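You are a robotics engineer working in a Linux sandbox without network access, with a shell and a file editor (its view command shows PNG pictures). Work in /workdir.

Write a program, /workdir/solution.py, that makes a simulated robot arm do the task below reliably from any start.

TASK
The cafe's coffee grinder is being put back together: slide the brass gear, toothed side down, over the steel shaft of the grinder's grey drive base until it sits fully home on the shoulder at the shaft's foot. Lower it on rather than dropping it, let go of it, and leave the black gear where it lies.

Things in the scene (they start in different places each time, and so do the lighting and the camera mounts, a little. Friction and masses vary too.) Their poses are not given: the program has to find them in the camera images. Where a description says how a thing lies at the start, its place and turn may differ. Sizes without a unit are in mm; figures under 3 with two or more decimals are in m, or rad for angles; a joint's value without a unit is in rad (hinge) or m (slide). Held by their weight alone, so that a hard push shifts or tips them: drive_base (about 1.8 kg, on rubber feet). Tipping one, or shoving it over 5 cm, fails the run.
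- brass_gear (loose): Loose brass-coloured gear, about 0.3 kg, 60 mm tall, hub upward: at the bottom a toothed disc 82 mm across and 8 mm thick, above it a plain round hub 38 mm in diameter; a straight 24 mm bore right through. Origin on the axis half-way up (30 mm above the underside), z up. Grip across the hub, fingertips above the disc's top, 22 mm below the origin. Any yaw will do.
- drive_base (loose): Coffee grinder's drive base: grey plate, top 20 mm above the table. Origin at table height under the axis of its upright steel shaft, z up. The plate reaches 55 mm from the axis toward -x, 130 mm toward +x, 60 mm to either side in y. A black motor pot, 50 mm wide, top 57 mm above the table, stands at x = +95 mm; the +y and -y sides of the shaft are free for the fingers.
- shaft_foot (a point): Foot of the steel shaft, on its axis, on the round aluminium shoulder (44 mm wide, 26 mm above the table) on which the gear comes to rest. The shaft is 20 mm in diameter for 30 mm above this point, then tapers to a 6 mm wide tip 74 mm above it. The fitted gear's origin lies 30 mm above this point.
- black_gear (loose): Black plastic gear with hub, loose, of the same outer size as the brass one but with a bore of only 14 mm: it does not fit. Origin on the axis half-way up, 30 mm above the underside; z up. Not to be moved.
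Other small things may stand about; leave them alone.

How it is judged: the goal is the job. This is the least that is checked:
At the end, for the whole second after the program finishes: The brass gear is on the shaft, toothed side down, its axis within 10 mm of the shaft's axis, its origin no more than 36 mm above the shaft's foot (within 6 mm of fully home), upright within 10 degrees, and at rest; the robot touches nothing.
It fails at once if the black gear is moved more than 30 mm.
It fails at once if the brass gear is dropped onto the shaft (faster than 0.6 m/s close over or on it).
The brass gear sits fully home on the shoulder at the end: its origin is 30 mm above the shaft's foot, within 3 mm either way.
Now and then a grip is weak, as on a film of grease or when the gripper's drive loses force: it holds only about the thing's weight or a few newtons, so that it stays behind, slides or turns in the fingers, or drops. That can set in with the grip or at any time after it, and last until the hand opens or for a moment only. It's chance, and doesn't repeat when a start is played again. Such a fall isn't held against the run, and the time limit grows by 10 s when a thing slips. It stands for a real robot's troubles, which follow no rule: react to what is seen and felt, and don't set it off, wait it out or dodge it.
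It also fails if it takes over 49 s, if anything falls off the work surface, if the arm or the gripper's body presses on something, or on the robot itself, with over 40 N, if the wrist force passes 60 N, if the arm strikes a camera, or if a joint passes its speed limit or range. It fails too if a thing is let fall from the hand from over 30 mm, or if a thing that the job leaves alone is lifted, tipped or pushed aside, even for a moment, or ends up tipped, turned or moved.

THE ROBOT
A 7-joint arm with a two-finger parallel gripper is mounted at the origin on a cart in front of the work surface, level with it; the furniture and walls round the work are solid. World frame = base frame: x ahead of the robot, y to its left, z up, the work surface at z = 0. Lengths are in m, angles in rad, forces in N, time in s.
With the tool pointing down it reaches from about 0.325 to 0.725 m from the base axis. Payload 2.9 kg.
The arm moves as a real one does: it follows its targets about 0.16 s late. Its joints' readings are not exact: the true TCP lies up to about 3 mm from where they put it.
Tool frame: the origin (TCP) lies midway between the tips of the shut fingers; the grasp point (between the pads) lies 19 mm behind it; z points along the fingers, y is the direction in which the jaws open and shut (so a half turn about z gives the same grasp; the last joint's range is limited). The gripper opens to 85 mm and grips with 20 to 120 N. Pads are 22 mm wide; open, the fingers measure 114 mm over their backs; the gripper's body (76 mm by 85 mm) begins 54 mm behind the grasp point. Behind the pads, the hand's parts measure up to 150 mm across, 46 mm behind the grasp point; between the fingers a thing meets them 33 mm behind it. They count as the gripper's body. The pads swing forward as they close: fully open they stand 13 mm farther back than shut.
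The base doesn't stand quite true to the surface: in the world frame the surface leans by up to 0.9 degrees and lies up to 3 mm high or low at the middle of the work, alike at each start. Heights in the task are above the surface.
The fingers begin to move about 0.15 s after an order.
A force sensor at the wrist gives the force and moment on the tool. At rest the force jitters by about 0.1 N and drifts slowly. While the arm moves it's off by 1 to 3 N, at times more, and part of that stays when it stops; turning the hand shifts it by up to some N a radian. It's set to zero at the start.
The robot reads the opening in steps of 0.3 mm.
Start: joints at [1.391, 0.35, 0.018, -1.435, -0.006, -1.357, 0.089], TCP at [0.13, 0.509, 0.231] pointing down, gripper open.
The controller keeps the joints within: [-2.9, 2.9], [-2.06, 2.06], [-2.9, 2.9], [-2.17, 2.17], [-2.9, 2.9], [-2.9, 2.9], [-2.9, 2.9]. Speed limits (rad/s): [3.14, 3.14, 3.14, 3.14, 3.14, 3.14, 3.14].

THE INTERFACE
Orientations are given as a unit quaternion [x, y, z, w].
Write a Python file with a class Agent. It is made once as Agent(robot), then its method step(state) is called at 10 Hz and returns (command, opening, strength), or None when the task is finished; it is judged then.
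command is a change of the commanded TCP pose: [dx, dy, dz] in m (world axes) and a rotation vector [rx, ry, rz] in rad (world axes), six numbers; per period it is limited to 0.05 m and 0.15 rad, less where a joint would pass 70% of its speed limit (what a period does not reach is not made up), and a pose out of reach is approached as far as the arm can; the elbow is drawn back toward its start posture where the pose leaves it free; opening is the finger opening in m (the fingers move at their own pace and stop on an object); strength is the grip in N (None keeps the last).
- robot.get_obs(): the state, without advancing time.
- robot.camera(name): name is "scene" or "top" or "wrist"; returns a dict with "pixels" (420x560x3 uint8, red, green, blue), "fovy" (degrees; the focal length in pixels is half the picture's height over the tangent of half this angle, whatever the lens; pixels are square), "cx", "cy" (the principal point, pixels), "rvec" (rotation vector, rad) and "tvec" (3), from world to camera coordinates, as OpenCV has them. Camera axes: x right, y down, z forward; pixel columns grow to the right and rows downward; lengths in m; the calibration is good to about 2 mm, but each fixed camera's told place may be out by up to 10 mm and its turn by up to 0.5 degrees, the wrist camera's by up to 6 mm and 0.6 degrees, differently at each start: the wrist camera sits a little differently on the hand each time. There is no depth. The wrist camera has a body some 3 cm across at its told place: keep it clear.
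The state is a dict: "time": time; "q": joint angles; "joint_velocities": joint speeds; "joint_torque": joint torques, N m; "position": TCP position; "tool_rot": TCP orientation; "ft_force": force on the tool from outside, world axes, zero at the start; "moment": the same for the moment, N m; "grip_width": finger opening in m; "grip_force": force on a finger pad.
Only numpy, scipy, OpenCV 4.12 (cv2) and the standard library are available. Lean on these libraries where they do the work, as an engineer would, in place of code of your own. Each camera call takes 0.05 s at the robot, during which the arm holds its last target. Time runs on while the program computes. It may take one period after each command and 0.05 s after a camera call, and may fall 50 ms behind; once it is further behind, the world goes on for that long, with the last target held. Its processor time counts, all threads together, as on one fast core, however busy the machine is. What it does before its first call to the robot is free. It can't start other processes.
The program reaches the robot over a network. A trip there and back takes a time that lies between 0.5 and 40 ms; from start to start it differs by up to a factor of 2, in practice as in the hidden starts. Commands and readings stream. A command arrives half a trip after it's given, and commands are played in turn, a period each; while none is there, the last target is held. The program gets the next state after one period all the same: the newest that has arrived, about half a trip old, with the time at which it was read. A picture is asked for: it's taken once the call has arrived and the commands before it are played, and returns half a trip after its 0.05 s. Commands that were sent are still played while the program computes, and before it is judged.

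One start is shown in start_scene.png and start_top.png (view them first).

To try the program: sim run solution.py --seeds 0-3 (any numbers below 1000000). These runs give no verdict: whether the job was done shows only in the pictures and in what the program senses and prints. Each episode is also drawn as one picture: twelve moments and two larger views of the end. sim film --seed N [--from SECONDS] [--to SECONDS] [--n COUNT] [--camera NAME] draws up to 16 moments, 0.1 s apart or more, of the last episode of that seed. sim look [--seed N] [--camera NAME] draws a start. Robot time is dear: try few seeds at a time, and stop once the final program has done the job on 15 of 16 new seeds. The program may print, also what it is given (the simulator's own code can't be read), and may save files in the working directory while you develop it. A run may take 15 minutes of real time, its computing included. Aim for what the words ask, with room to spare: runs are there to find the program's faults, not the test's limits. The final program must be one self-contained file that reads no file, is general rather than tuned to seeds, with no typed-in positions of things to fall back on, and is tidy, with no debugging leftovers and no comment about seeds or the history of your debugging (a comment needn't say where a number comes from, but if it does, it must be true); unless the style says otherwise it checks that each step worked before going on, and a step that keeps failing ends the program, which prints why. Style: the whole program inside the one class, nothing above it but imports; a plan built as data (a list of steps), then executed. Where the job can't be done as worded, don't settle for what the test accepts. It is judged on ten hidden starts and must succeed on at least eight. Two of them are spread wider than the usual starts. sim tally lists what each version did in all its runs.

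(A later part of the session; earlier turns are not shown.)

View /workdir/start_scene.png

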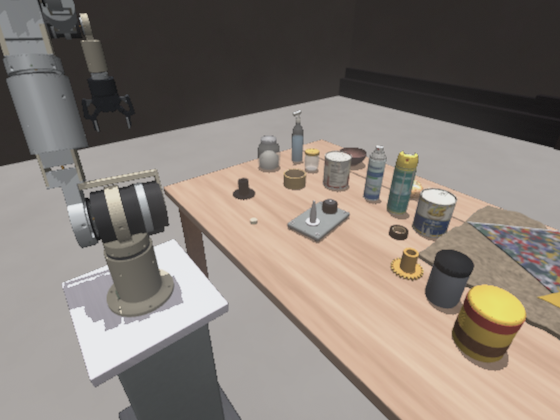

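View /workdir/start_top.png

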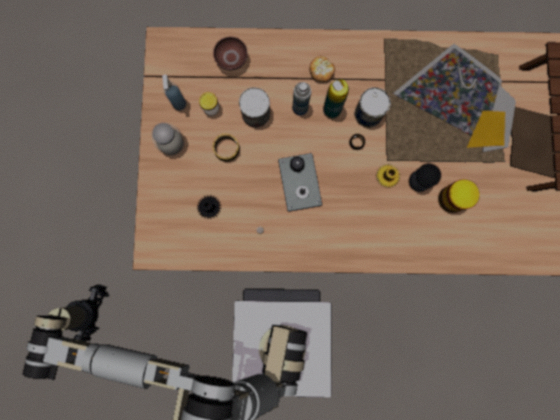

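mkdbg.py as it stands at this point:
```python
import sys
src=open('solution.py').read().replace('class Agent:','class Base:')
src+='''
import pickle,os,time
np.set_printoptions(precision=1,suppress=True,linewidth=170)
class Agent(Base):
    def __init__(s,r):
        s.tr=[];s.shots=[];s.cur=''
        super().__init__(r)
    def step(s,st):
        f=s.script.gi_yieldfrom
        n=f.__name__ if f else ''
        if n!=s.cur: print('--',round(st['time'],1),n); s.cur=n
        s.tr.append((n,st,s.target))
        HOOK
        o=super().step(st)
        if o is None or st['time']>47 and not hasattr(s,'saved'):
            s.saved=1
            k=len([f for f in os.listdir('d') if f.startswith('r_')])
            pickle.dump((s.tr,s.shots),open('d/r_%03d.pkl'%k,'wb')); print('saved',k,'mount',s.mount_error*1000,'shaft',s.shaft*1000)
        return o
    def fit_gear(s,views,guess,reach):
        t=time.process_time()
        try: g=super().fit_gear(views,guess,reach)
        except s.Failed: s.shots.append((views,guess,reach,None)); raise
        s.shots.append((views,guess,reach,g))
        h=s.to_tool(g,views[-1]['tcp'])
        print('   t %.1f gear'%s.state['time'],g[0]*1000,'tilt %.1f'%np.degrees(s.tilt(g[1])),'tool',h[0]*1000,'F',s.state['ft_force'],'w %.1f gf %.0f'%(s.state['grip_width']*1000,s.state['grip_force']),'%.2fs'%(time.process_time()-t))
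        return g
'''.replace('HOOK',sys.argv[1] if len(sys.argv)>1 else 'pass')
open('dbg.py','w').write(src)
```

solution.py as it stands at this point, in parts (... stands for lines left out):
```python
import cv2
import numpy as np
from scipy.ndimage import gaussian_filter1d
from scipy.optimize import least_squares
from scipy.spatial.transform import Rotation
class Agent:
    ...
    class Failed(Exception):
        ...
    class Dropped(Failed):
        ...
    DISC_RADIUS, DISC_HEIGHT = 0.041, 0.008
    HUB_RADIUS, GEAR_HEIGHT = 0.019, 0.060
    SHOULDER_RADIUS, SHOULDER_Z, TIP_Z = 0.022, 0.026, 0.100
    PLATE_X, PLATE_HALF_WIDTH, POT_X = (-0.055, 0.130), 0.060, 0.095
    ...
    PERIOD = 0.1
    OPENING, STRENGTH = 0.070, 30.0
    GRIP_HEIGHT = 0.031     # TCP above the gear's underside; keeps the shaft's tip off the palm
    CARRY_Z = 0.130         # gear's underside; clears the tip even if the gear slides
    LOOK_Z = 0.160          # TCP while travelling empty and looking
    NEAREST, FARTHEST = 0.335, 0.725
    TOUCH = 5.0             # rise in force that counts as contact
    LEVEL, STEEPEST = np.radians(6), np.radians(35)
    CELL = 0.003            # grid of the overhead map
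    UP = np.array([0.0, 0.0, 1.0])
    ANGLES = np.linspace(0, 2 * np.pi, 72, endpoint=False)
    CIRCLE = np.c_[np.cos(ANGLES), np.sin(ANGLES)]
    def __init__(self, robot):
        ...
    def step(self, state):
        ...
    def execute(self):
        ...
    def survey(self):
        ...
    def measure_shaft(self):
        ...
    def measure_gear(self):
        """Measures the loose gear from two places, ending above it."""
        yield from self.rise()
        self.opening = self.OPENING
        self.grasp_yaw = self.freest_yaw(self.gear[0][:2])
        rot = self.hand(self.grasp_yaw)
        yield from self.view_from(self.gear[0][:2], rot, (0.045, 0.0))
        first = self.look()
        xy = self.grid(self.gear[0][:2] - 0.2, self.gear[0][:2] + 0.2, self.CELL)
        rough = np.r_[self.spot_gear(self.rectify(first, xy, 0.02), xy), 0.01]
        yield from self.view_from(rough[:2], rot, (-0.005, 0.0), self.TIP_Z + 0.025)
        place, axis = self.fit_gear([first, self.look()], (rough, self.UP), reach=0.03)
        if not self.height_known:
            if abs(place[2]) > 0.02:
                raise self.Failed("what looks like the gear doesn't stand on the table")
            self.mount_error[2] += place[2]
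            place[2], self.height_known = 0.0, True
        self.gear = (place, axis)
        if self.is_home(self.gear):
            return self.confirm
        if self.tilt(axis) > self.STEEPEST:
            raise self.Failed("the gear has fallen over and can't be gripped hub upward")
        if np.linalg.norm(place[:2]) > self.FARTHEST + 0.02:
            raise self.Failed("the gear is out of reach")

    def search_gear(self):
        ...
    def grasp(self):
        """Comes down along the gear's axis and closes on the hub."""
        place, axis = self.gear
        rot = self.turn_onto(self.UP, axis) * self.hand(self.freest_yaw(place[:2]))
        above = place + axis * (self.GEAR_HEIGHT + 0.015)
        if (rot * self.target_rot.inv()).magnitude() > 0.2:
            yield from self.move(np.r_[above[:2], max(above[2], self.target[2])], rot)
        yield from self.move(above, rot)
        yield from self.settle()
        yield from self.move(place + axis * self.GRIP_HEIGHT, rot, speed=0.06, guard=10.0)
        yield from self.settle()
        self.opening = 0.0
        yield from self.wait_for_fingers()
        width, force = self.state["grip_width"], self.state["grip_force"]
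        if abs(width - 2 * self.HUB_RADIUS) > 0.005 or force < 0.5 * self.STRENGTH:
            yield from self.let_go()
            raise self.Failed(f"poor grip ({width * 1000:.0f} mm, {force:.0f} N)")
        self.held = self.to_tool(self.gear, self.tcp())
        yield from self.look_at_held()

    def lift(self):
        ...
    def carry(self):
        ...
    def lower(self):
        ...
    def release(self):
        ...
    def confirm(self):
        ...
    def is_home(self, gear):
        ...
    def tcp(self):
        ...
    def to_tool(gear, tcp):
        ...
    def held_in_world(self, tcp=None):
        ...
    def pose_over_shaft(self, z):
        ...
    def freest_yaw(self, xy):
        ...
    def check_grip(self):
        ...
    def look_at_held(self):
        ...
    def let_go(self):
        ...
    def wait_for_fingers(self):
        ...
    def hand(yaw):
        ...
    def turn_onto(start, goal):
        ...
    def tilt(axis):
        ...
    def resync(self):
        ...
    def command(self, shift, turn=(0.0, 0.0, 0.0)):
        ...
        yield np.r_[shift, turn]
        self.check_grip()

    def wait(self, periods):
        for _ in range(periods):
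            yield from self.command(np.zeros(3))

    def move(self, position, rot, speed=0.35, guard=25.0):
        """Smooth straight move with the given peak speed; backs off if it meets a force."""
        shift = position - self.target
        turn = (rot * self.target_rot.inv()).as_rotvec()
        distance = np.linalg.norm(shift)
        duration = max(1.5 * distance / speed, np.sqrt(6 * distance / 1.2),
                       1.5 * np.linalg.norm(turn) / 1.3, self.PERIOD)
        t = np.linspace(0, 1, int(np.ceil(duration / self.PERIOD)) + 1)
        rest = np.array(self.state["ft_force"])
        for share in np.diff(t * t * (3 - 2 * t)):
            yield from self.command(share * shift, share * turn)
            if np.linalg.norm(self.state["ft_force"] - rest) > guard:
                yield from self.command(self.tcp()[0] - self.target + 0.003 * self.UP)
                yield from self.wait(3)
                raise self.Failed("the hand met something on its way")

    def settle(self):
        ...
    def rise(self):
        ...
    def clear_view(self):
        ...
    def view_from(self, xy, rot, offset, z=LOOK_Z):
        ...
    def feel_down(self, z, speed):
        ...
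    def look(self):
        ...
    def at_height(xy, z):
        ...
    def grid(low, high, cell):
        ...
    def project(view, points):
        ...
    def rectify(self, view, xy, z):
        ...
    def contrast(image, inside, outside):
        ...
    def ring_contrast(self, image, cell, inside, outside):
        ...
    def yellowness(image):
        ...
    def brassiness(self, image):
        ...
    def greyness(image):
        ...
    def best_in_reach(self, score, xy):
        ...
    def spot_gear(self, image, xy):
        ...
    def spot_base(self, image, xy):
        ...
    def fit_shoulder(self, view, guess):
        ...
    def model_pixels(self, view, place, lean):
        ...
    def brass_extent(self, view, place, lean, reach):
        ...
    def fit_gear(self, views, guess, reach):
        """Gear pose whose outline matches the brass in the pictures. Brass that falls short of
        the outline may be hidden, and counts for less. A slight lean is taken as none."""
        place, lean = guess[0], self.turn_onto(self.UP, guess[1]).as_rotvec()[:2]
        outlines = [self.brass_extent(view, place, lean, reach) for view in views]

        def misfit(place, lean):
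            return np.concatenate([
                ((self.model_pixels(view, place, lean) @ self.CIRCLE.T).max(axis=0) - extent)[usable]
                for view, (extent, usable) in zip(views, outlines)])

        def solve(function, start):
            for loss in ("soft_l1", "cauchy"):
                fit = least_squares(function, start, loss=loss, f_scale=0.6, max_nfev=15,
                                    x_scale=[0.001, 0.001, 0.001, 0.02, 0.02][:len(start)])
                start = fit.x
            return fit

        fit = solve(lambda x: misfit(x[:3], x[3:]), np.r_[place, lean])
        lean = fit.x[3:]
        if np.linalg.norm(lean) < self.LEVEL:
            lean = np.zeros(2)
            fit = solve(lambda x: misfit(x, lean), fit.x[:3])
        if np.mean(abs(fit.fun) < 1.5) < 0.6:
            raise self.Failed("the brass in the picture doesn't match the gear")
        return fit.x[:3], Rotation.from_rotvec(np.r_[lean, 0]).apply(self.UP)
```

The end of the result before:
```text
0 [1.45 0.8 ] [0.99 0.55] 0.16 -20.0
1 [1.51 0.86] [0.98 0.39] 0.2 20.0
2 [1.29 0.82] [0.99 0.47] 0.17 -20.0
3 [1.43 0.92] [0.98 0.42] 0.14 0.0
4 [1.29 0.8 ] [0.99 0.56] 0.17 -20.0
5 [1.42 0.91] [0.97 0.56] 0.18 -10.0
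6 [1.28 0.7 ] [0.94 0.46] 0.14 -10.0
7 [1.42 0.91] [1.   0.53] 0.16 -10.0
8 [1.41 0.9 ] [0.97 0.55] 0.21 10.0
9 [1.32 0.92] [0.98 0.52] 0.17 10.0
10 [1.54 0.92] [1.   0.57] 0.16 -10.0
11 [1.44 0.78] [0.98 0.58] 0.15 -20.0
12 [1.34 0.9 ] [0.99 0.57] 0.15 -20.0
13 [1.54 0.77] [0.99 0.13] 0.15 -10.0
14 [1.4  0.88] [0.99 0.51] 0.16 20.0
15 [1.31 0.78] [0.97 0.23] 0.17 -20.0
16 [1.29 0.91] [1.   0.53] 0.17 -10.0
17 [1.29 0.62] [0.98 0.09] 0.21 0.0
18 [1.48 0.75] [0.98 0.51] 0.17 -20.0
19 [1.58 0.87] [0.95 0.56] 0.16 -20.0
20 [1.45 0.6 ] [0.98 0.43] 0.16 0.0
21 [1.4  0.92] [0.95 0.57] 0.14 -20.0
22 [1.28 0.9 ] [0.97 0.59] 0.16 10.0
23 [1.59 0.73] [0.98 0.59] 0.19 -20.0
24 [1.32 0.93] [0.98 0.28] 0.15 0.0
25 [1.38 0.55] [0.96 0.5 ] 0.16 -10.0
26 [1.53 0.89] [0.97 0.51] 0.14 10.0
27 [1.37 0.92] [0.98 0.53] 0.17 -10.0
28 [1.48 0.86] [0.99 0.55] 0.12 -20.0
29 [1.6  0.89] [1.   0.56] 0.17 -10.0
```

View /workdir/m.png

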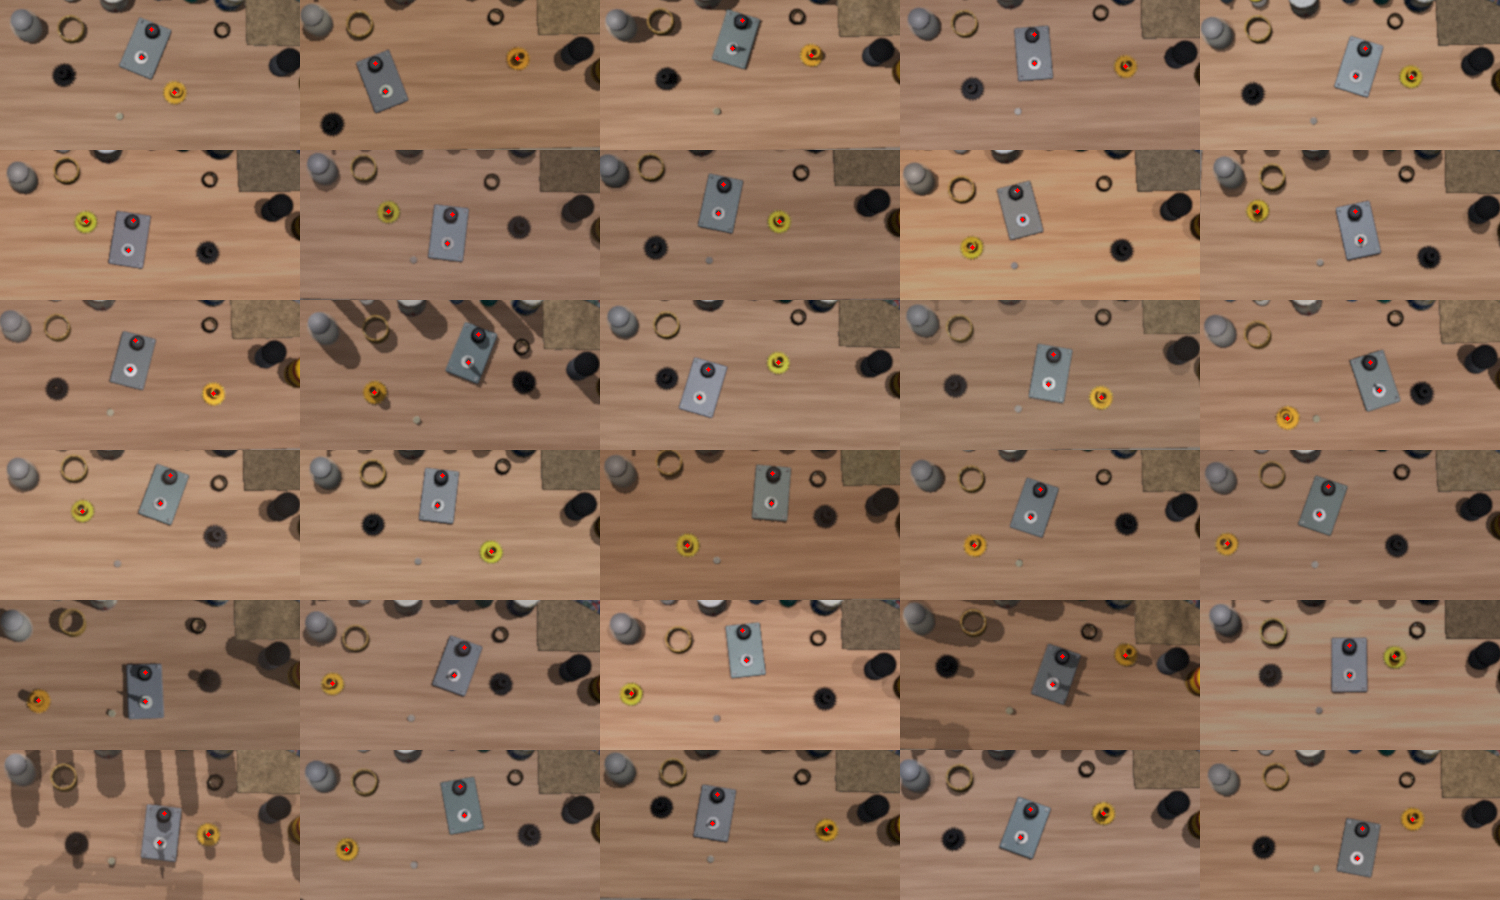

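```bash
cd /workdir; python3 mkdbg.py; sim run dbg.py --seeds 11
```

```text
seed 11: ran (30.13 s, 0.5 s of it while the program computed)
  peaks (forces smoothed over 0.04 s; joint_speed as a share of its limit): {'wrist_N': 8.84, 'joint_speed': 0.4}
  printed:
    -- 0.7 measure_shaft
    -- 8.5 measure_gear
       t 12.0 gear [475.6 222.4  -5.1] tilt 16.2 tool [ -8.9   5.9 130.2] F [-0.1 -0.2  0.3] w 70.1 gf 0 0.04s
    -- 12.2 grasp
       t 15.6 gear [470.6 230.8  -0.1] tilt 0.0 tool [-0.6 -9.4 28.9] F [0.1 0.7 8.4] w 39.2 gf 30 0.04s
    -- 15.8 lift
       t 16.4 gear [473.  235.   16.8] tilt 0.0 tool [-0.2 -9.1 29.1] F [ 0.3  0.1 -2. ] w 38.9 gf 29 0.03s
    -- 16.6 carry
       t 21.1 gear [581.4 -87.8 132.5] tilt 0.0 tool [-0.1 -9.  28.7] F [-0.   0.2 -2.5] w 38.9 gf 29 0.04s
    -- 21.3 lower
       t 21.9 gear [580.7 -87.5 109.6] tilt 0.0 tool [-0.7 -9.2 29.5] F [-0.2  0.3 -2.4] w 38.9 gf 29 0.03s
       t 23.9 gear [580.4 -87.5  58.1] tilt 0.0 tool [-0.8 -8.9 29.6] F [-0.4  0.6 -2.4] w 38.9 gf 29 0.02s
       t 25.0 gear [580.4 -87.7  34.9] tilt 0.0 tool [-0.9 -8.9 29.6] F [-0.1  0.6 -2.4] w 38.9 gf 29 0.03s
       t 26.5 gear [580.1 -87.6  28.5] tilt 0.0 tool [-1.1 -9.2 30. ] F [-0.9  0.5  6.4] w 38.9 gf 31 0.03s
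    -- 26.7 release
    -- 28.2 confirm
       t 28.7 gear [580.1 -87.6  26.1] tilt 0.0 tool [ 27.9 -24.  129.2] F [-0.2  0.2  0. ] w 70.1 gf 0 0.02s
    28.7 s: the gear is home.
    saved 0 mount [ 6.5 -4.7 -5.1] shaft [581.2 -87.6]
seed 11 drawn, picture: /workdir/pics/film_4_11.png
1 run
```

View /workdir/pics/film_4_11.png

```bash
cd /workdir; cat > show.py <<'E'
import pickle,cv2,numpy as np,sys
from solution import Agent
a=Agent(None); out=[]
tr,shots=pickle.load(open('d/r_%03d.pkl'%int(sys.argv[1]),'rb'))
for views,guess,reach,g in shots:
    for v in views:
        im=v['pixels'][...,::-1].copy()
        for gg,col in ((guess,(255,0,0)),(g,(0,0,255))):
            if gg is None: continue
            for p in a.model_pixels(v,gg[0],a.turn_onto(a.UP,gg[1]).as_rotvec()[:2])[72:]: cv2.circle(im,tuple(np.rint(p).astype(int)),1,col,-1)
        out.append(im)
out=out[int(sys.argv[2]) if len(sys.argv)>2 else 0:][:12]
while len(out)%3: out.append(out[0]*0)
cv2.imwrite('m.png',np.vstack([np.hstack(out[k:k+3]) for k in range(0,len(out),3)]))
E
python3 show.py 0
```

View /workdir/m.png

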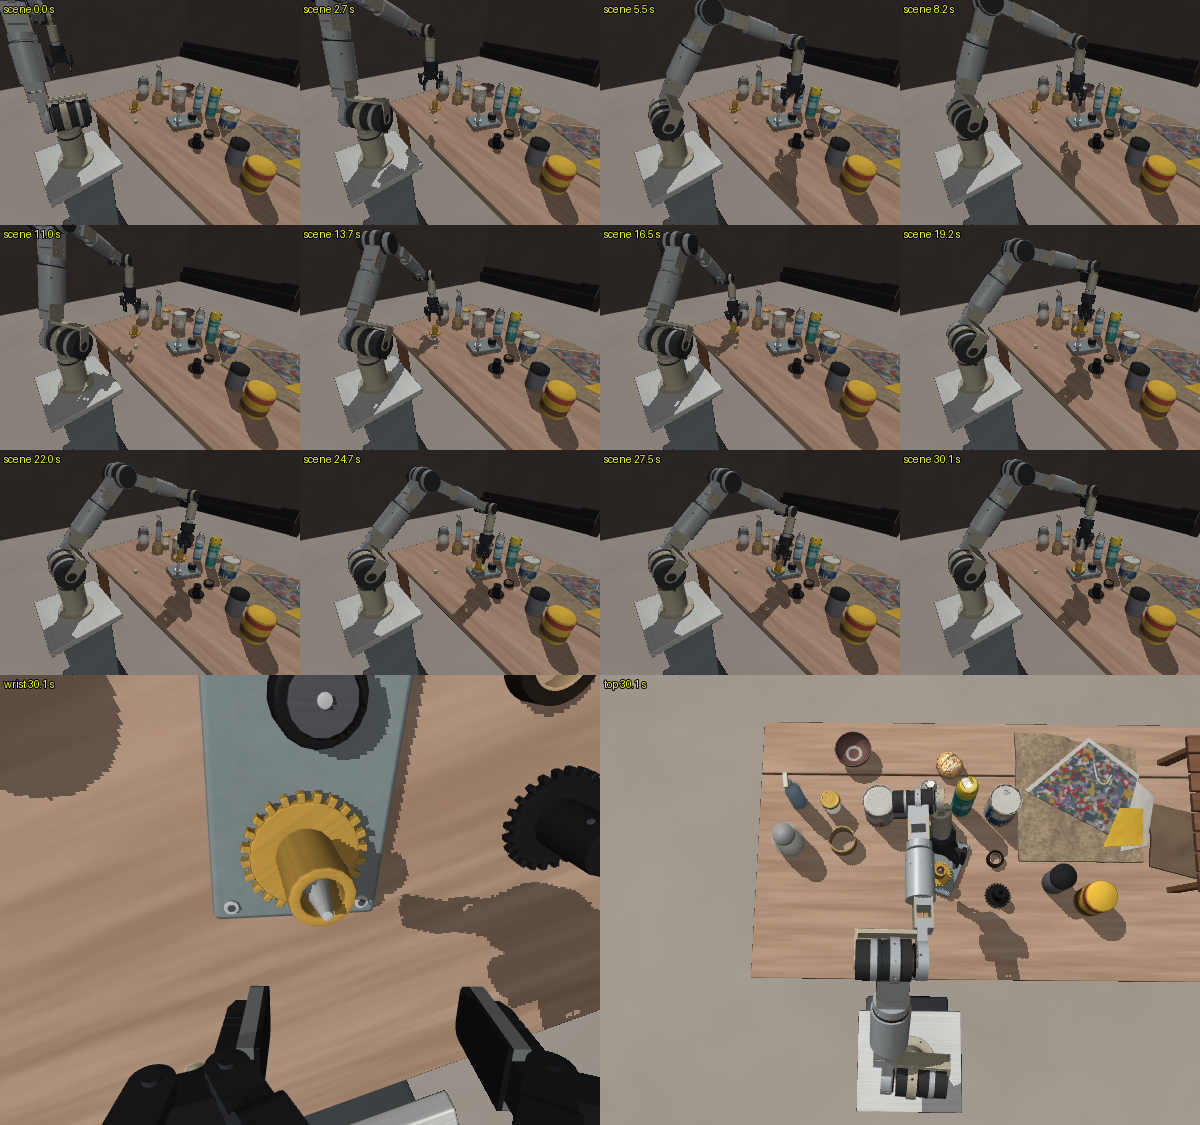

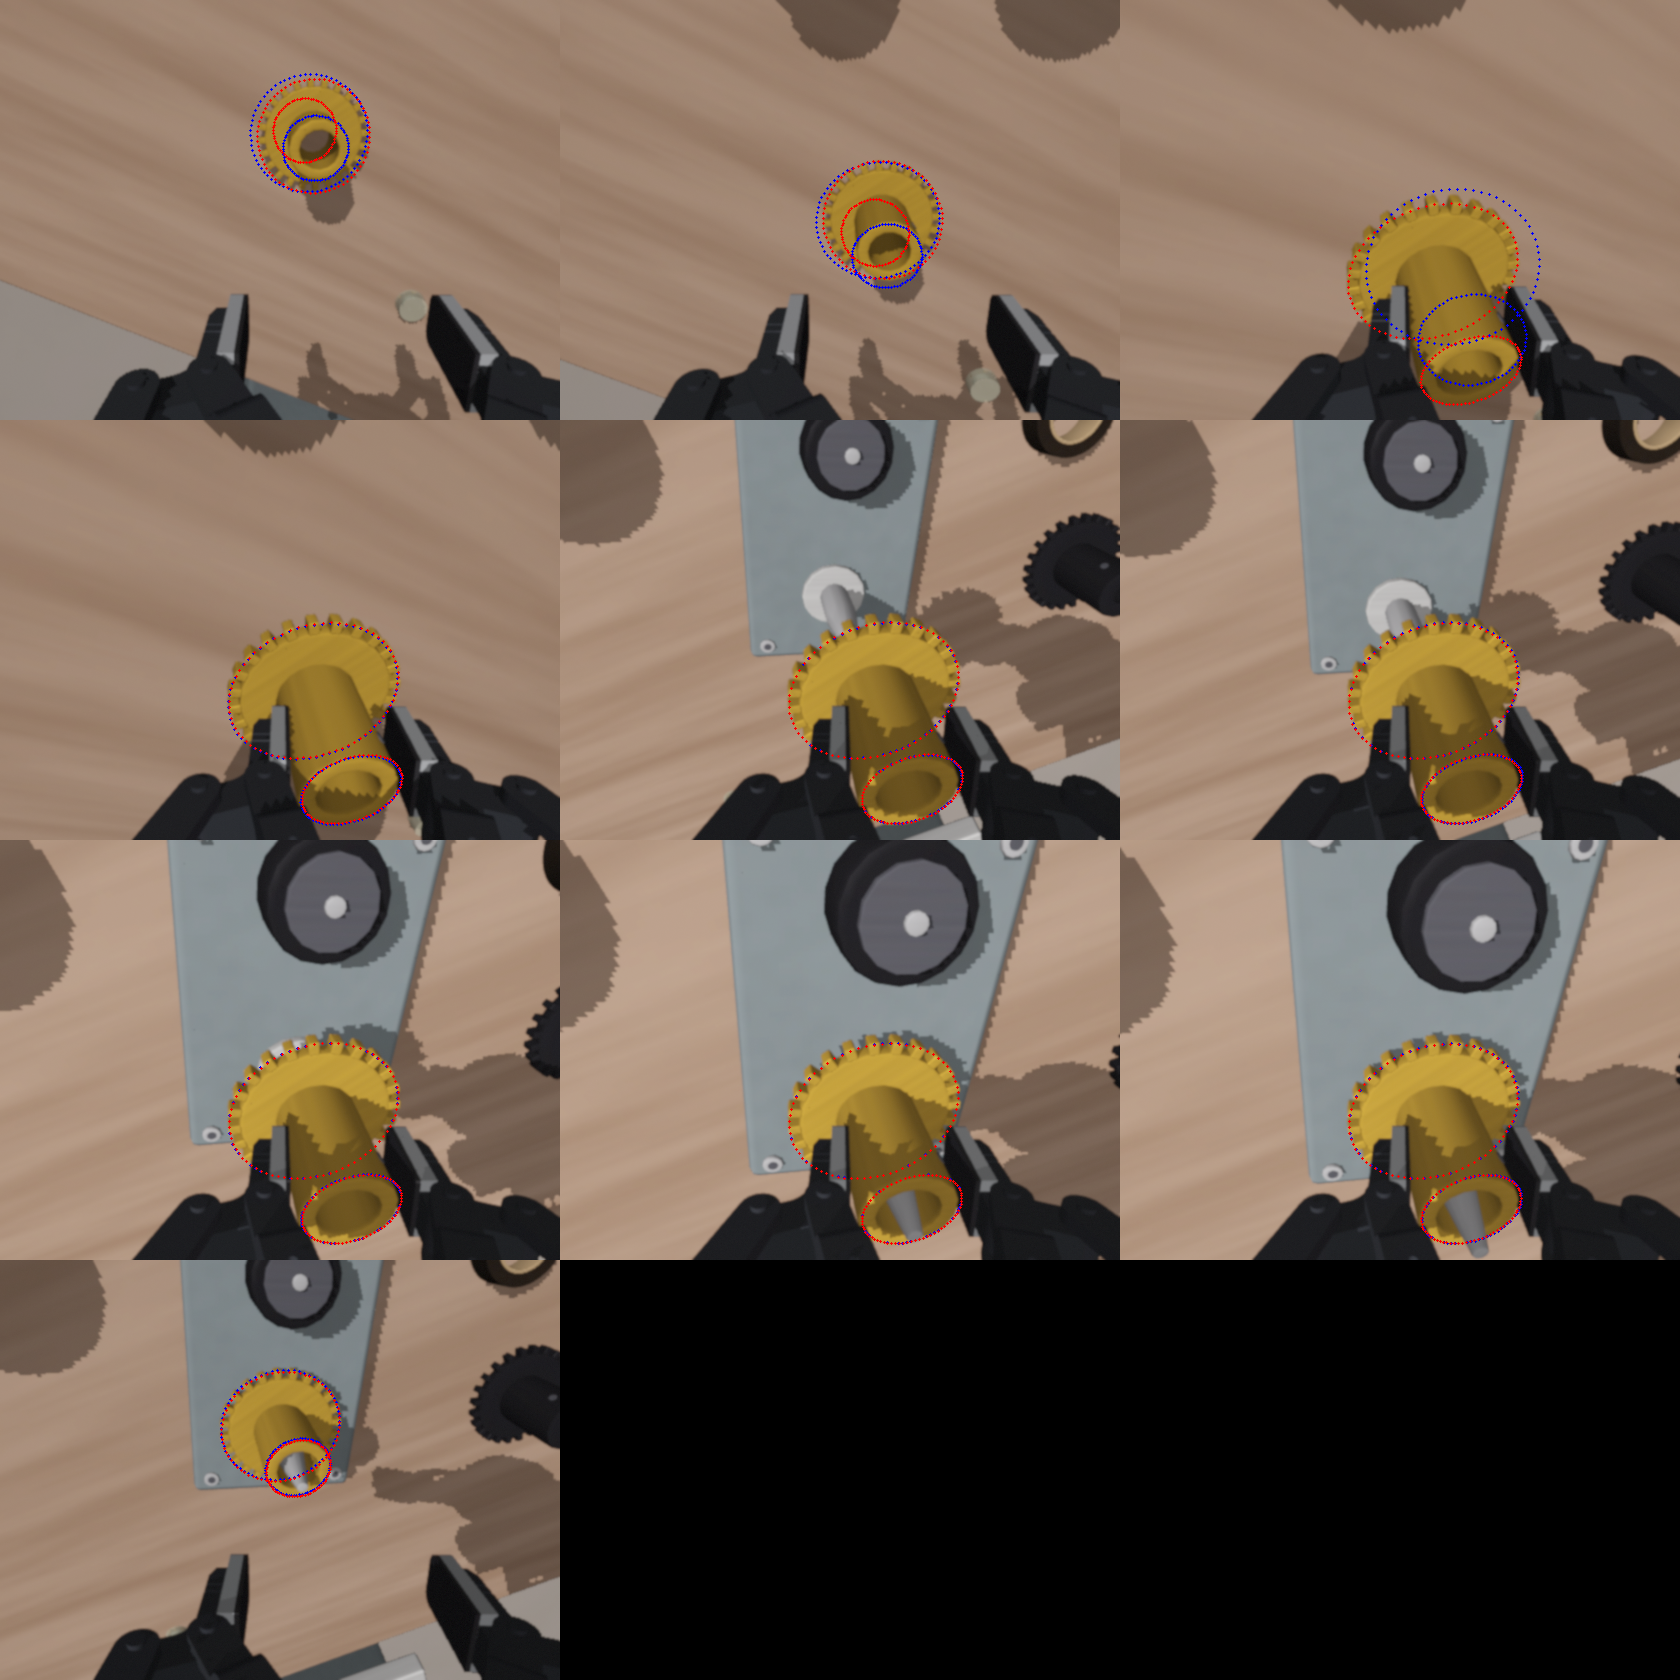

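```bash
cd /workdir; python3 - <<'E'
import re
s=open('solution.py').read()
a=s.index("        def solve(function, start):")
s=s[:a]+'''        def solve(function, start):
            for loss in ("soft_l1", "cauchy"):
                fit = least_squares(function, start, loss=loss, f_scale=0.6, max_nfev=12, ftol=1e-3,
                                    x_scale=[0.001, 0.001, 0.001, 0.02, 0.02][:len(start)])
                start = fit.x
            return fit

        fit = solve(lambda x: misfit(x, np.zeros(2)), place)
        place, starts, lean = fit.x, [lean], np.zeros(2)
        if np.mean(abs(fit.fun) < 1.0) < 0.85:
            starts += list(0.3 * self.CIRCLE[::18])
            leaning = min((solve(lambda x: misfit(x[:3], x[3:]), np.r_[place, start])
                           for start in starts), key=lambda result: result.cost)
            if leaning.cost < 0.7 * fit.cost and np.linalg.norm(leaning.x[3:]) > self.LEVEL:
                fit, place, lean = leaning, leaning.x[:3], leaning.x[3:]
        if np.mean(abs(fit.fun) < 1.5) < 0.6:
            raise self.Failed("the brass in the picture doesn't match the gear")
        return place, Rotation.from_rotvec(np.r_[lean, 0]).apply(self.UP)
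'''
s=s.replace("(-0.005, 0.0), self.TIP_Z + 0.025","(-0.03, 0.0), self.TIP_Z + 0.025").replace("speed=0.35, guard","speed=0.48, guard")
open('solution.py','w').write(s)
E
cat > refit.py <<'E'
import pickle,numpy as np,sys,time,solution
np.set_printoptions(precision=1,suppress=True,linewidth=170)
a=solution.Agent(None); ls=solution.least_squares; F=[]
def spy(*x,**k):
    r=ls(*x,**k)
    if k['loss']=='cauchy': F.append('%d:%.1f/%.2f/%.0f'%(len(r.x),r.cost,np.mean(abs(r.fun)<1),np.degrees(np.linalg.norm(r.x[3:]))))
    return r
solution.least_squares=spy
for n in sys.argv[1:]:
  for views,guess,reach,g in pickle.load(open('d/r_%03d.pkl'%int(n),'rb'))[1]:
    F.clear(); t=time.time()
    try: g=a.fit_gear(views,guess,reach); print(n,g[0]*1000,np.degrees(a.tilt(g[1])).round(1),*F,round(time.time()-t,2))
    except a.Failed as e: print(n,e,*F)
E
python3 refit.py 0; python3 - <<'E'
import pickle,numpy as np
np.set_printoptions(precision=1,suppress=True,linewidth=170)
tr,_=pickle.load(open('/workdir/d/r_000.pkl','rb'))
for n,st,t in tr:
    if 14.5<st['time']<16.5 or 24.8<st['time']<27.6: print(n,round(st['time'],2),st['position']*1000,t*1000,st['ft_force'],round(st['grip_width']*1000,1),round(st['grip_force']))
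E
```

```text
0 [475.9 223.1  -4.8] 0.0 3:13.3/0.91/0 0.03
0 [470.6 230.8  -0.1] 0.0 3:8.1/0.81/0 5:4.3/0.94/1 5:4.3/0.94/1 5:4.3/0.94/1 5:4.3/0.94/1 5:4.3/0.94/1 0.06
0 [473.  235.   16.8] 0.0 3:13.1/0.67/0 5:4.8/0.94/2 5:4.8/0.94/2 5:4.8/0.94/2 5:4.8/0.94/2 5:4.8/0.94/2 0.08
0 [581.3 -87.8 132.4] 0.0 3:16.7/0.60/0 5:7.8/0.90/3 5:7.8/0.90/3 5:7.8/0.90/3 5:7.8/0.90/3 5:7.8/0.90/3 0.08
0 [580.7 -87.5 109.6] 0.0 3:16.9/0.54/0 5:7.7/0.85/3 5:7.7/0.85/3 5:7.7/0.85/3 5:7.7/0.85/3 5:7.7/0.85/3 0.08
0 [580.4 -87.4  58.1] 0.0 3:15.4/0.61/0 5:7.0/0.88/3 5:44.4/0.24/46 5:7.0/0.88/3 5:7.0/0.88/3 5:7.0/0.88/3 0.08
0 [580.4 -87.7  34.9] 0.0 3:14.9/0.61/0 5:5.5/0.94/2 5:5.5/0.94/2 5:5.5/0.94/2 5:5.5/0.94/2 5:5.5/0.94/2 0.08
0 [580.1 -87.6  28.5] 0.0 3:13.6/0.60/0 5:5.6/0.93/2 5:5.6/0.93/2 5:5.6/0.93/2 5:5.6/0.93/2 5:5.6/0.93/2 0.08
0 [580.1 -87.6  26.1] 0.0 3:6.4/0.90/0 0.02
grasp 14.55 [479.2 231.2  32.3] [479.3 230.2  29.8] [-0.1 -0.5  0.2] 70.1 0
grasp 14.65 [478.9 230.7  30.2] [479.3 230.2  29.8] [-0.   0.3  0.4] 70.1 0
grasp 14.75 [478.8 230.5  29.2] [479.3 230.2  29.8] [-0.   0.3  0.4] 70.1 0
grasp 14.85 [478.8 230.4  28.9] [479.3 230.2  29.8] [-0.1  0.2  0.6] 70.1 0
grasp 14.95 [478.8 230.4  28.8] [478.8 230.4  28.9] [-0.   0.1  0.6] 70.1 0
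grasp 15.05 [478.7 230.4  28.7] [478.8 230.4  28.9] [-0.1  0.1  0.7] 69.5 0
grasp 15.15 [478.9 230.   28.9] [478.8 230.4  28.9] [ 1.6 -1.4  2.5] 55.8 1
grasp 15.25 [478.9 230.   28.9] [478.8 230.4  28.9] [-1.2  3.1  5.3] 40.7 11
grasp 15.35 [478.8 230.1  29.3] [478.8 230.4  28.9] [-0.6  1.   7.2] 39.2 29
grasp 15.45 [478.9 230.1  29.3] [478.8 230.4  28.9] [0.5 0.2 9.6] 39.2 30
grasp 15.55 [478.8 230.1  29.3] [478.8 230.4  28.9] [0.1 0.7 8.4] 39.2 30
lift 15.75 [478.8 230.1  29.3] [479.1 231.2  31.9] [0.5 0.4 8.6] 39.2 30
lift 15.85 [478.8 230.2  29.3] [480.  232.9  38.5] [0.6 0.2 8.6] 39.2 29
lift 15.95 [477.6 230.1  29.8] [480.8 234.7  45.1] [ 0.8  0.4 -1.2] 38.9 29
lift 16.05 [477.1 230.2  33.1] [481.2 235.5  48.1] [-0.   0.4 -2.7] 38.9 29
lift 16.15 [479.2 231.8  39.4] [481.2 235.5  48.1] [ 0.1  0.1 -2.1] 38.9 29
lift 16.25 [480.4 233.3  43.8] [481.2 235.5  48.1] [ 0.2 -0.1 -2.3] 38.9 29
lift 16.35 [480.7 234.2  45.8] [481.2 235.5  48.1] [ 0.3  0.1 -2. ] 38.9 29
lower 24.82 [586.1 -93.6  69.4] [586.1 -93.6  64.2] [-0.5  0.3 -2.2] 38.9 29
lower 24.93 [586.1 -93.6  66.7] [586.1 -93.6  64.2] [-0.3  0.4 -2.5] 38.9 29
lower 25.02 [586.1 -93.7  65. ] [586.1 -93.6  64.2] [-0.1  0.6 -2.4] 38.9 29
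lower 25.23 [586.2 -93.6  64.4] [586.1 -93.6  63.5] [-0.1  0.4 -2.4] 38.9 29
lower 25.32 [586.2 -93.6  64. ] [586.1 -93.6  62.8] [-0.2  0.2 -2.3] 38.9 29
lower 25.43 [586.2 -93.6  63.4] [586.1 -93.6  62.1] [-0.2  0.  -2.4] 38.9 29
lower 25.52 [586.2 -93.6  62.8] [586.1 -93.6  61.4] [-0.3  0.1 -2.2] 38.9 29
lower 25.62 [586.2 -93.6  62. ] [586.1 -93.6  60.7] [-0.1  0.4 -2.3] 38.9 29
lower 25.73 [586.2 -93.6  61.4] [586.1 -93.6  60. ] [-0.1  0.5 -1.8] 38.9 29
lower 25.82 [586.2 -93.6  60.6] [586.1 -93.6  59.3] [-0.2  0.3 -1.8] 38.9 29
lower 25.93 [586.2 -93.6  59.9] [586.1 -93.6  58.6] [-0.1  0.3 -2. ] 38.9 29
lower 26.02 [586.2 -93.6  59.2] [586.1 -93.6  57.9] [-0.1  0.2 -2.1] 38.9 29
lower 26.12 [586.2 -93.7  58.9] [586.1 -93.6  57.2] [-0.5  0.5  0.5] 38.9 30
lower 26.23 [586.3 -93.8  58.8] [586.1 -93.6  56.5] [-1.2  0.7  4.1] 38.9 31
lower 26.32 [586.2 -93.8  58.7] [586.1 -93.6  58.8] [-0.8  0.7  6.6] 38.9 32
lower 26.43 [586.2 -93.8  58.7] [586.1 -93.6  58.8] [-0.9  0.6  6.4] 38.9 31
lower 26.52 [586.2 -93.8  58.7] [586.1 -93.6  58.8] [-0.9  0.5  6.4] 38.9 31
release 26.73 [586.2 -93.8  58.7] [586.1 -93.6  58.8] [-0.8  0.6  6.5] 38.9 31
release 26.82 [586.2 -93.8  58.6] [586.1 -93.6  58.8] [-1.3  0.6  3.5] 39.5 19
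release 26.93 [586.7 -94.1  58.3] [586.1 -93.6  58.8] [ 0.8 -0.3  0.6] 53.5 0
release 27.02 [586.7 -94.   58.1] [586.1 -93.6  58.8] [ 0.4 -0.   0.5] 68.0 0
release 27.12 [586.6 -93.7  58. ] [586.1 -93.6  58.8] [-0.1 -0.2  0.2] 70.1 0
release 27.23 [586.6 -93.6  57.9] [586.1 -93.6  58.8] [-0.1 -0.1 -0.2] 70.1 0
release 27.32 [586.3 -93.6  57.9] [586.1 -93.6  58.8] [-0.2 -0.1 -0.1] 70.1 0
release 27.43 [586.1 -93.5  58. ] [586.1 -93.6  63.2] [ 0.  -0.1 -0.1] 70.1 0
release 27.52 [585.  -93.4  58.3] [586.1 -93.6  74.6] [-0.1  0.1 -0.3] 70.1 0
```

```bash
cd /workdir; python3 - <<'E'
s=open('solution.py').read()
s=s.replace("if leaning.cost < 0.7 * fit.cost and np.linalg.norm(leaning.x[3:]) > self.LEVEL:","if leaning.cost < 0.6 * fit.cost:")
s=s.replace("counts for less. A slight lean is taken as none.\"\"\"","counts for less. It is taken to be upright unless a\n        lean fits clearly better.\"\"\"")
s=s.replace("""        place, axis = self.gear
        rot = self.turn_onto""","""        place, axis = self.gear
        if self.tilt(axis) < self.LEVEL:
            axis = self.UP
        rot = self.turn_onto""")
s=s.replace("if abs(place[2]) > 0.02:","if abs(place[2]) > 0.02 or self.tilt(axis) > 2 * self.LEVEL:")
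open('solution.py','w').write(s)
E
python3 mkdbg.py; sim run dbg.py --seeds 0-3
```

```text
seed 0: ran (27.62 s, 0.54 s of it while the program computed)
  peaks (forces smoothed over 0.04 s; joint_speed as a share of its limit): {'wrist_N': 11.95, 'joint_speed': 0.42}
  printed:
    -- 0.7 measure_shaft
    -- 7.4 measure_gear
       t 11.2 gear [ 467.4 -103.5    1.7] tilt 0.0 tool [-33.6   0.6 122.6] F [-0.1 -0.1 -0.1] w 70.1 gf 0 0.02s
    -- 11.3 grasp
       t 14.4 gear [ 466.7 -103.9   -0.3] tilt 0.0 tool [-0.7  0.8 30.5] F [-0.2 -0.4  7.7] w 36.5 gf 31 0.02s
    -- 14.6 lift
       t 15.2 gear [ 465.8 -103.9   18.1] tilt 0.0 tool [-0.7  0.8 30.7] F [ 0.3 -0.4 -2.3] w 36.5 gf 30 0.02s
    -- 15.4 carry
       t 17.7 gear [582.2   9.3 129.2] tilt 0.0 tool [-1.1  1.1 31.4] F [-0.2 -0.  -2.6] w 36.5 gf 30 0.01s
       t 18.2 gear [582.4  11.2 128.5] tilt 0.0 tool [-1.2  1.  31.6] F [ 0.3 -0.4 -2.4] w 36.5 gf 30 0.01s
    -- 18.4 lower
       t 19.0 gear [583.   11.2 109.1] tilt 0.0 tool [-1.1  1.  31.4] F [ 0.5 -0.7 -2.5] w 36.5 gf 30 0.01s
       t 21.0 gear [582.7  11.3  60.1] tilt 0.0 tool [-1.2  1.  31.5] F [ 0.3 -0.5 -2.5] w 36.5 gf 30 0.01s
       t 22.1 gear [582.3  10.7  34.7] tilt 0.0 tool [-1.3  1.  31.6] F [-0.9 -2.6 -2. ] w 36.5 gf 31 0.01s
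       t 24.2 gear [582.6  10.5  25.1] tilt 0.0 tool [-1.4  1.  31.4] F [-5.9 -3.3  9.8] w 36.5 gf 31 0.01s
    -- 24.4 release
    -- 25.9 confirm
       t 26.2 gear [582.2  12.4  22.1] tilt 0.0 tool [ -1.2  -2.1 137.3] F [ 0.1 -0.4 -0.1] w 70.1 gf 0 0.01s
    26.2 s: the gear is home.
    saved 1 mount [ 4.9 -2.3  1.7] shaft [582.7  10.3]
seed 1: ran (32.27 s, 0.38 s of it while the program computed)
  peaks (forces smoothed over 0.04 s; joint_speed as a share of its limit): {'wrist_N': 8.48, 'joint_speed': 0.52}
  printed:
    -- 0.6 measure_shaft
    -- 6.5 measure_gear
       t 12.1 gear [ 550.3 -276.7    2. ] tilt 0.0 tool [-34.    1.1 124.9] F [-0.3 -0.  -0.1] w 70.1 gf 0 0.09s
    -- 12.3 grasp
       t 15.4 gear [ 549.4 -275.8   -1. ] tilt 0.0 tool [-0.8 -0.2 31.6] F [-0.8 -0.3  5.2] w 36.5 gf 31 0.05s
    -- 15.6 lift
       t 16.2 gear [ 549.3 -274.5   18.2] tilt 1.5 tool [-0.6 -0.5 30.5] F [-0.6  0.2 -2.5] w 36.5 gf 31 0.07s
    -- 16.4 carry
       t 21.1 gear [445.9 165.7 129. ] tilt 0.0 tool [-0.8 -0.2 31.6] F [-0.2  0.  -2.8] w 36.5 gf 31 0.02s
       t 22.4 gear [444.9 168.6 128.9] tilt 0.0 tool [-0.9 -0.2 31.6] F [-0.1  0.  -2.6] w 36.5 gf 31 0.05s
    -- 22.6 lower
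       t 23.2 gear [445.3 168.8 108.7] tilt 0.0 tool [-0.9 -0.1 31.6] F [ 0.1  0.1 -2.6] w 36.5 gf 31 0.04s
       t 25.2 gear [444.8 168.6  60. ] tilt 0.0 tool [-1.  -0.2 31.8] F [ 0.   0.3 -2.5] w 36.5 gf 31 0.05s
       t 26.4 gear [444.6 168.6  34.8] tilt 0.0 tool [-1.2 -0.2 32. ] F [-0.   0.  -2.8] w 36.5 gf 31 0.08s
       t 28.9 gear [444.6 168.6  21.7] tilt 0.0 tool [-1.3 -0.3 32. ] F [-0.4  0.7  7.7] w 36.5 gf 31 0.06s
    -- 29.1 release
    -- 30.6 confirm
       t 30.9 gear [443.9 169.9  19.1] tilt 0.0 tool [  0.1  -1.9 140.2] F [-0.1  0.1  0.1] w 70.1 gf 0 0.01s
    30.9 s: the gear is home.
    saved 4 mount [4.  2.7 2. ] shaft [445.  168.9]
seed 2: ran (28.38 s, 0.45 s of it while the program computed)
  peaks (forces smoothed over 0.04 s; joint_speed as a share of its limit): {'wrist_N': 7.6, 'joint_speed': 0.41}
  printed:
    -- 0.6 measure_shaft
    -- 7.3 measure_gear
       t 11.3 gear [ 570.4 -249.3    1.4] tilt 0.0 tool [-33.3   2.2 122. ] F [-0.2 -0.4  0.2] w 70.1 gf 0 0.07s
    -- 11.5 grasp
       t 14.6 gear [ 569.6 -247.2   -1.2] tilt 0.0 tool [-1.5 -1.5 31.7] F [-0.3 -0.4  6.1] w 37.7 gf 31 0.02s
    -- 14.8 lift
       t 15.4 gear [ 569.2 -245.9   16.6] tilt 0.0 tool [-1.4 -1.5 31.8] F [-0.  -0.1 -2.7] w 37.7 gf 30 0.02s
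    -- 15.6 carry
       t 18.6 gear [596.3  20.5 129.2] tilt 0.0 tool [-1.7 -1.4 32. ] F [-0.2  0.  -3.3] w 37.7 gf 30 0.02s
    -- 18.8 lower
       t 19.4 gear [596.5  20.8 108.6] tilt 0.0 tool [-1.7 -1.4 32. ] F [ 0.  -0.1 -3.3] w 37.7 gf 30 0.01s
       t 21.4 gear [596.3  20.7  59.9] tilt 0.0 tool [-1.6 -1.4 31.9] F [-0.1 -0.1 -3.2] w 37.7 gf 30 0.01s
       t 22.6 gear [596.2  20.7  34.5] tilt 0.0 tool [-1.7 -1.3 32. ] F [-0.1 -0.6 -3.2] w 37.7 gf 30 0.01s
       t 24.9 gear [596.1  20.7  23.2] tilt 0.0 tool [-1.9 -1.3 32.1] F [-1.7  0.3  7.6] w 37.7 gf 31 0.01s
    -- 25.1 release
    -- 26.6 confirm
       t 27.0 gear [595.7  21.   20.1] tilt 0.0 tool [ -0.3   0.3 139.1] F [-0.5 -0.5  0.1] w 70.1 gf 0 0.01s
    27.0 s: the gear is home.
    saved 2 mount [ 5.5 -3.6  1.4] shaft [596.6  20.8]
seed 3: ran (31.59 s, 0.4 s of it while the program computed)
  peaks (forces smoothed over 0.04 s; joint_speed as a share of its limit): {'wrist_N': 7.45, 'joint_speed': 0.44}
  printed:
    -- 0.6 measure_shaft
    -- 7.1 measure_gear
       t 12.5 gear [ 535.9 -287.4    3.7] tilt 0.0 tool [-32.6   1.6 123.3] F [-0.3 -0.2 -0.5] w 70.1 gf 0 0.08s
    -- 12.7 grasp
       t 15.8 gear [ 535.6 -287.    -0.8] tilt 0.0 tool [ 0.1 -0.1 31.5] F [-0.3 -0.6  5.7] w 36.5 gf 32 0.01s
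    -- 16.0 lift
       t 16.6 gear [ 535.4 -286.    17. ] tilt 0.0 tool [ 0.1 -0.1 31.6] F [-0.3 -0.  -4.5] w 36.2 gf 31 0.01s
    -- 16.8 carry
       t 21.2 gear [546.4  22.  129.7] tilt 0.0 tool [-0.4 -0.2 31.9] F [-0.1 -0.2 -4.5] w 36.2 gf 31 0.02s
       t 22.0 gear [546.9  23.8 129.7] tilt 0.0 tool [-0.4 -0.2 31.9] F [ 0.  -0.2 -4.4] w 36.2 gf 31 0.01s
    -- 22.1 lower
       t 22.8 gear [547.2  23.9 108.9] tilt 0.0 tool [-0.4 -0.2 31.8] F [ 0.4 -0.1 -4.4] w 36.2 gf 31 0.01s
       t 24.7 gear [546.9  23.8  60. ] tilt 0.0 tool [-0.3 -0.2 31.8] F [ 0.1 -0.2 -4.4] w 36.2 gf 31 0.01s
       t 25.9 gear [546.9  23.7  34.9] tilt 0.0 tool [-0.3 -0.1 31.8] F [ 0.1 -0.2 -4.2] w 36.2 gf 31 0.01s
       t 28.2 gear [547.2  23.6  23.7] tilt 0.0 tool [-0.4 -0.1 31.7] F [-0.5  0.3  6.5] w 36.5 gf 32 0.02s
    -- 28.4 release
    -- 29.9 confirm
       t 30.2 gear [546.7  25.   20.7] tilt 0.0 tool [  0.5  -0.4 138.4] F [ 0.1 -0.3 -0. ] w 70.1 gf 0 0.02s
    30.2 s: the gear is home.
    saved 3 mount [ 1.8 -1.5  3.7] shaft [546.8  23.7]
seed 0 drawn, picture: /workdir/pics/film_8_0.png
seed 1 drawn, picture: /workdir/pics/film_8_1.png
seed 2 drawn, picture: /workdir/pics/film_8_2.png
seed 3 drawn, picture: /workdir/pics/film_8_3.png
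4 run
```

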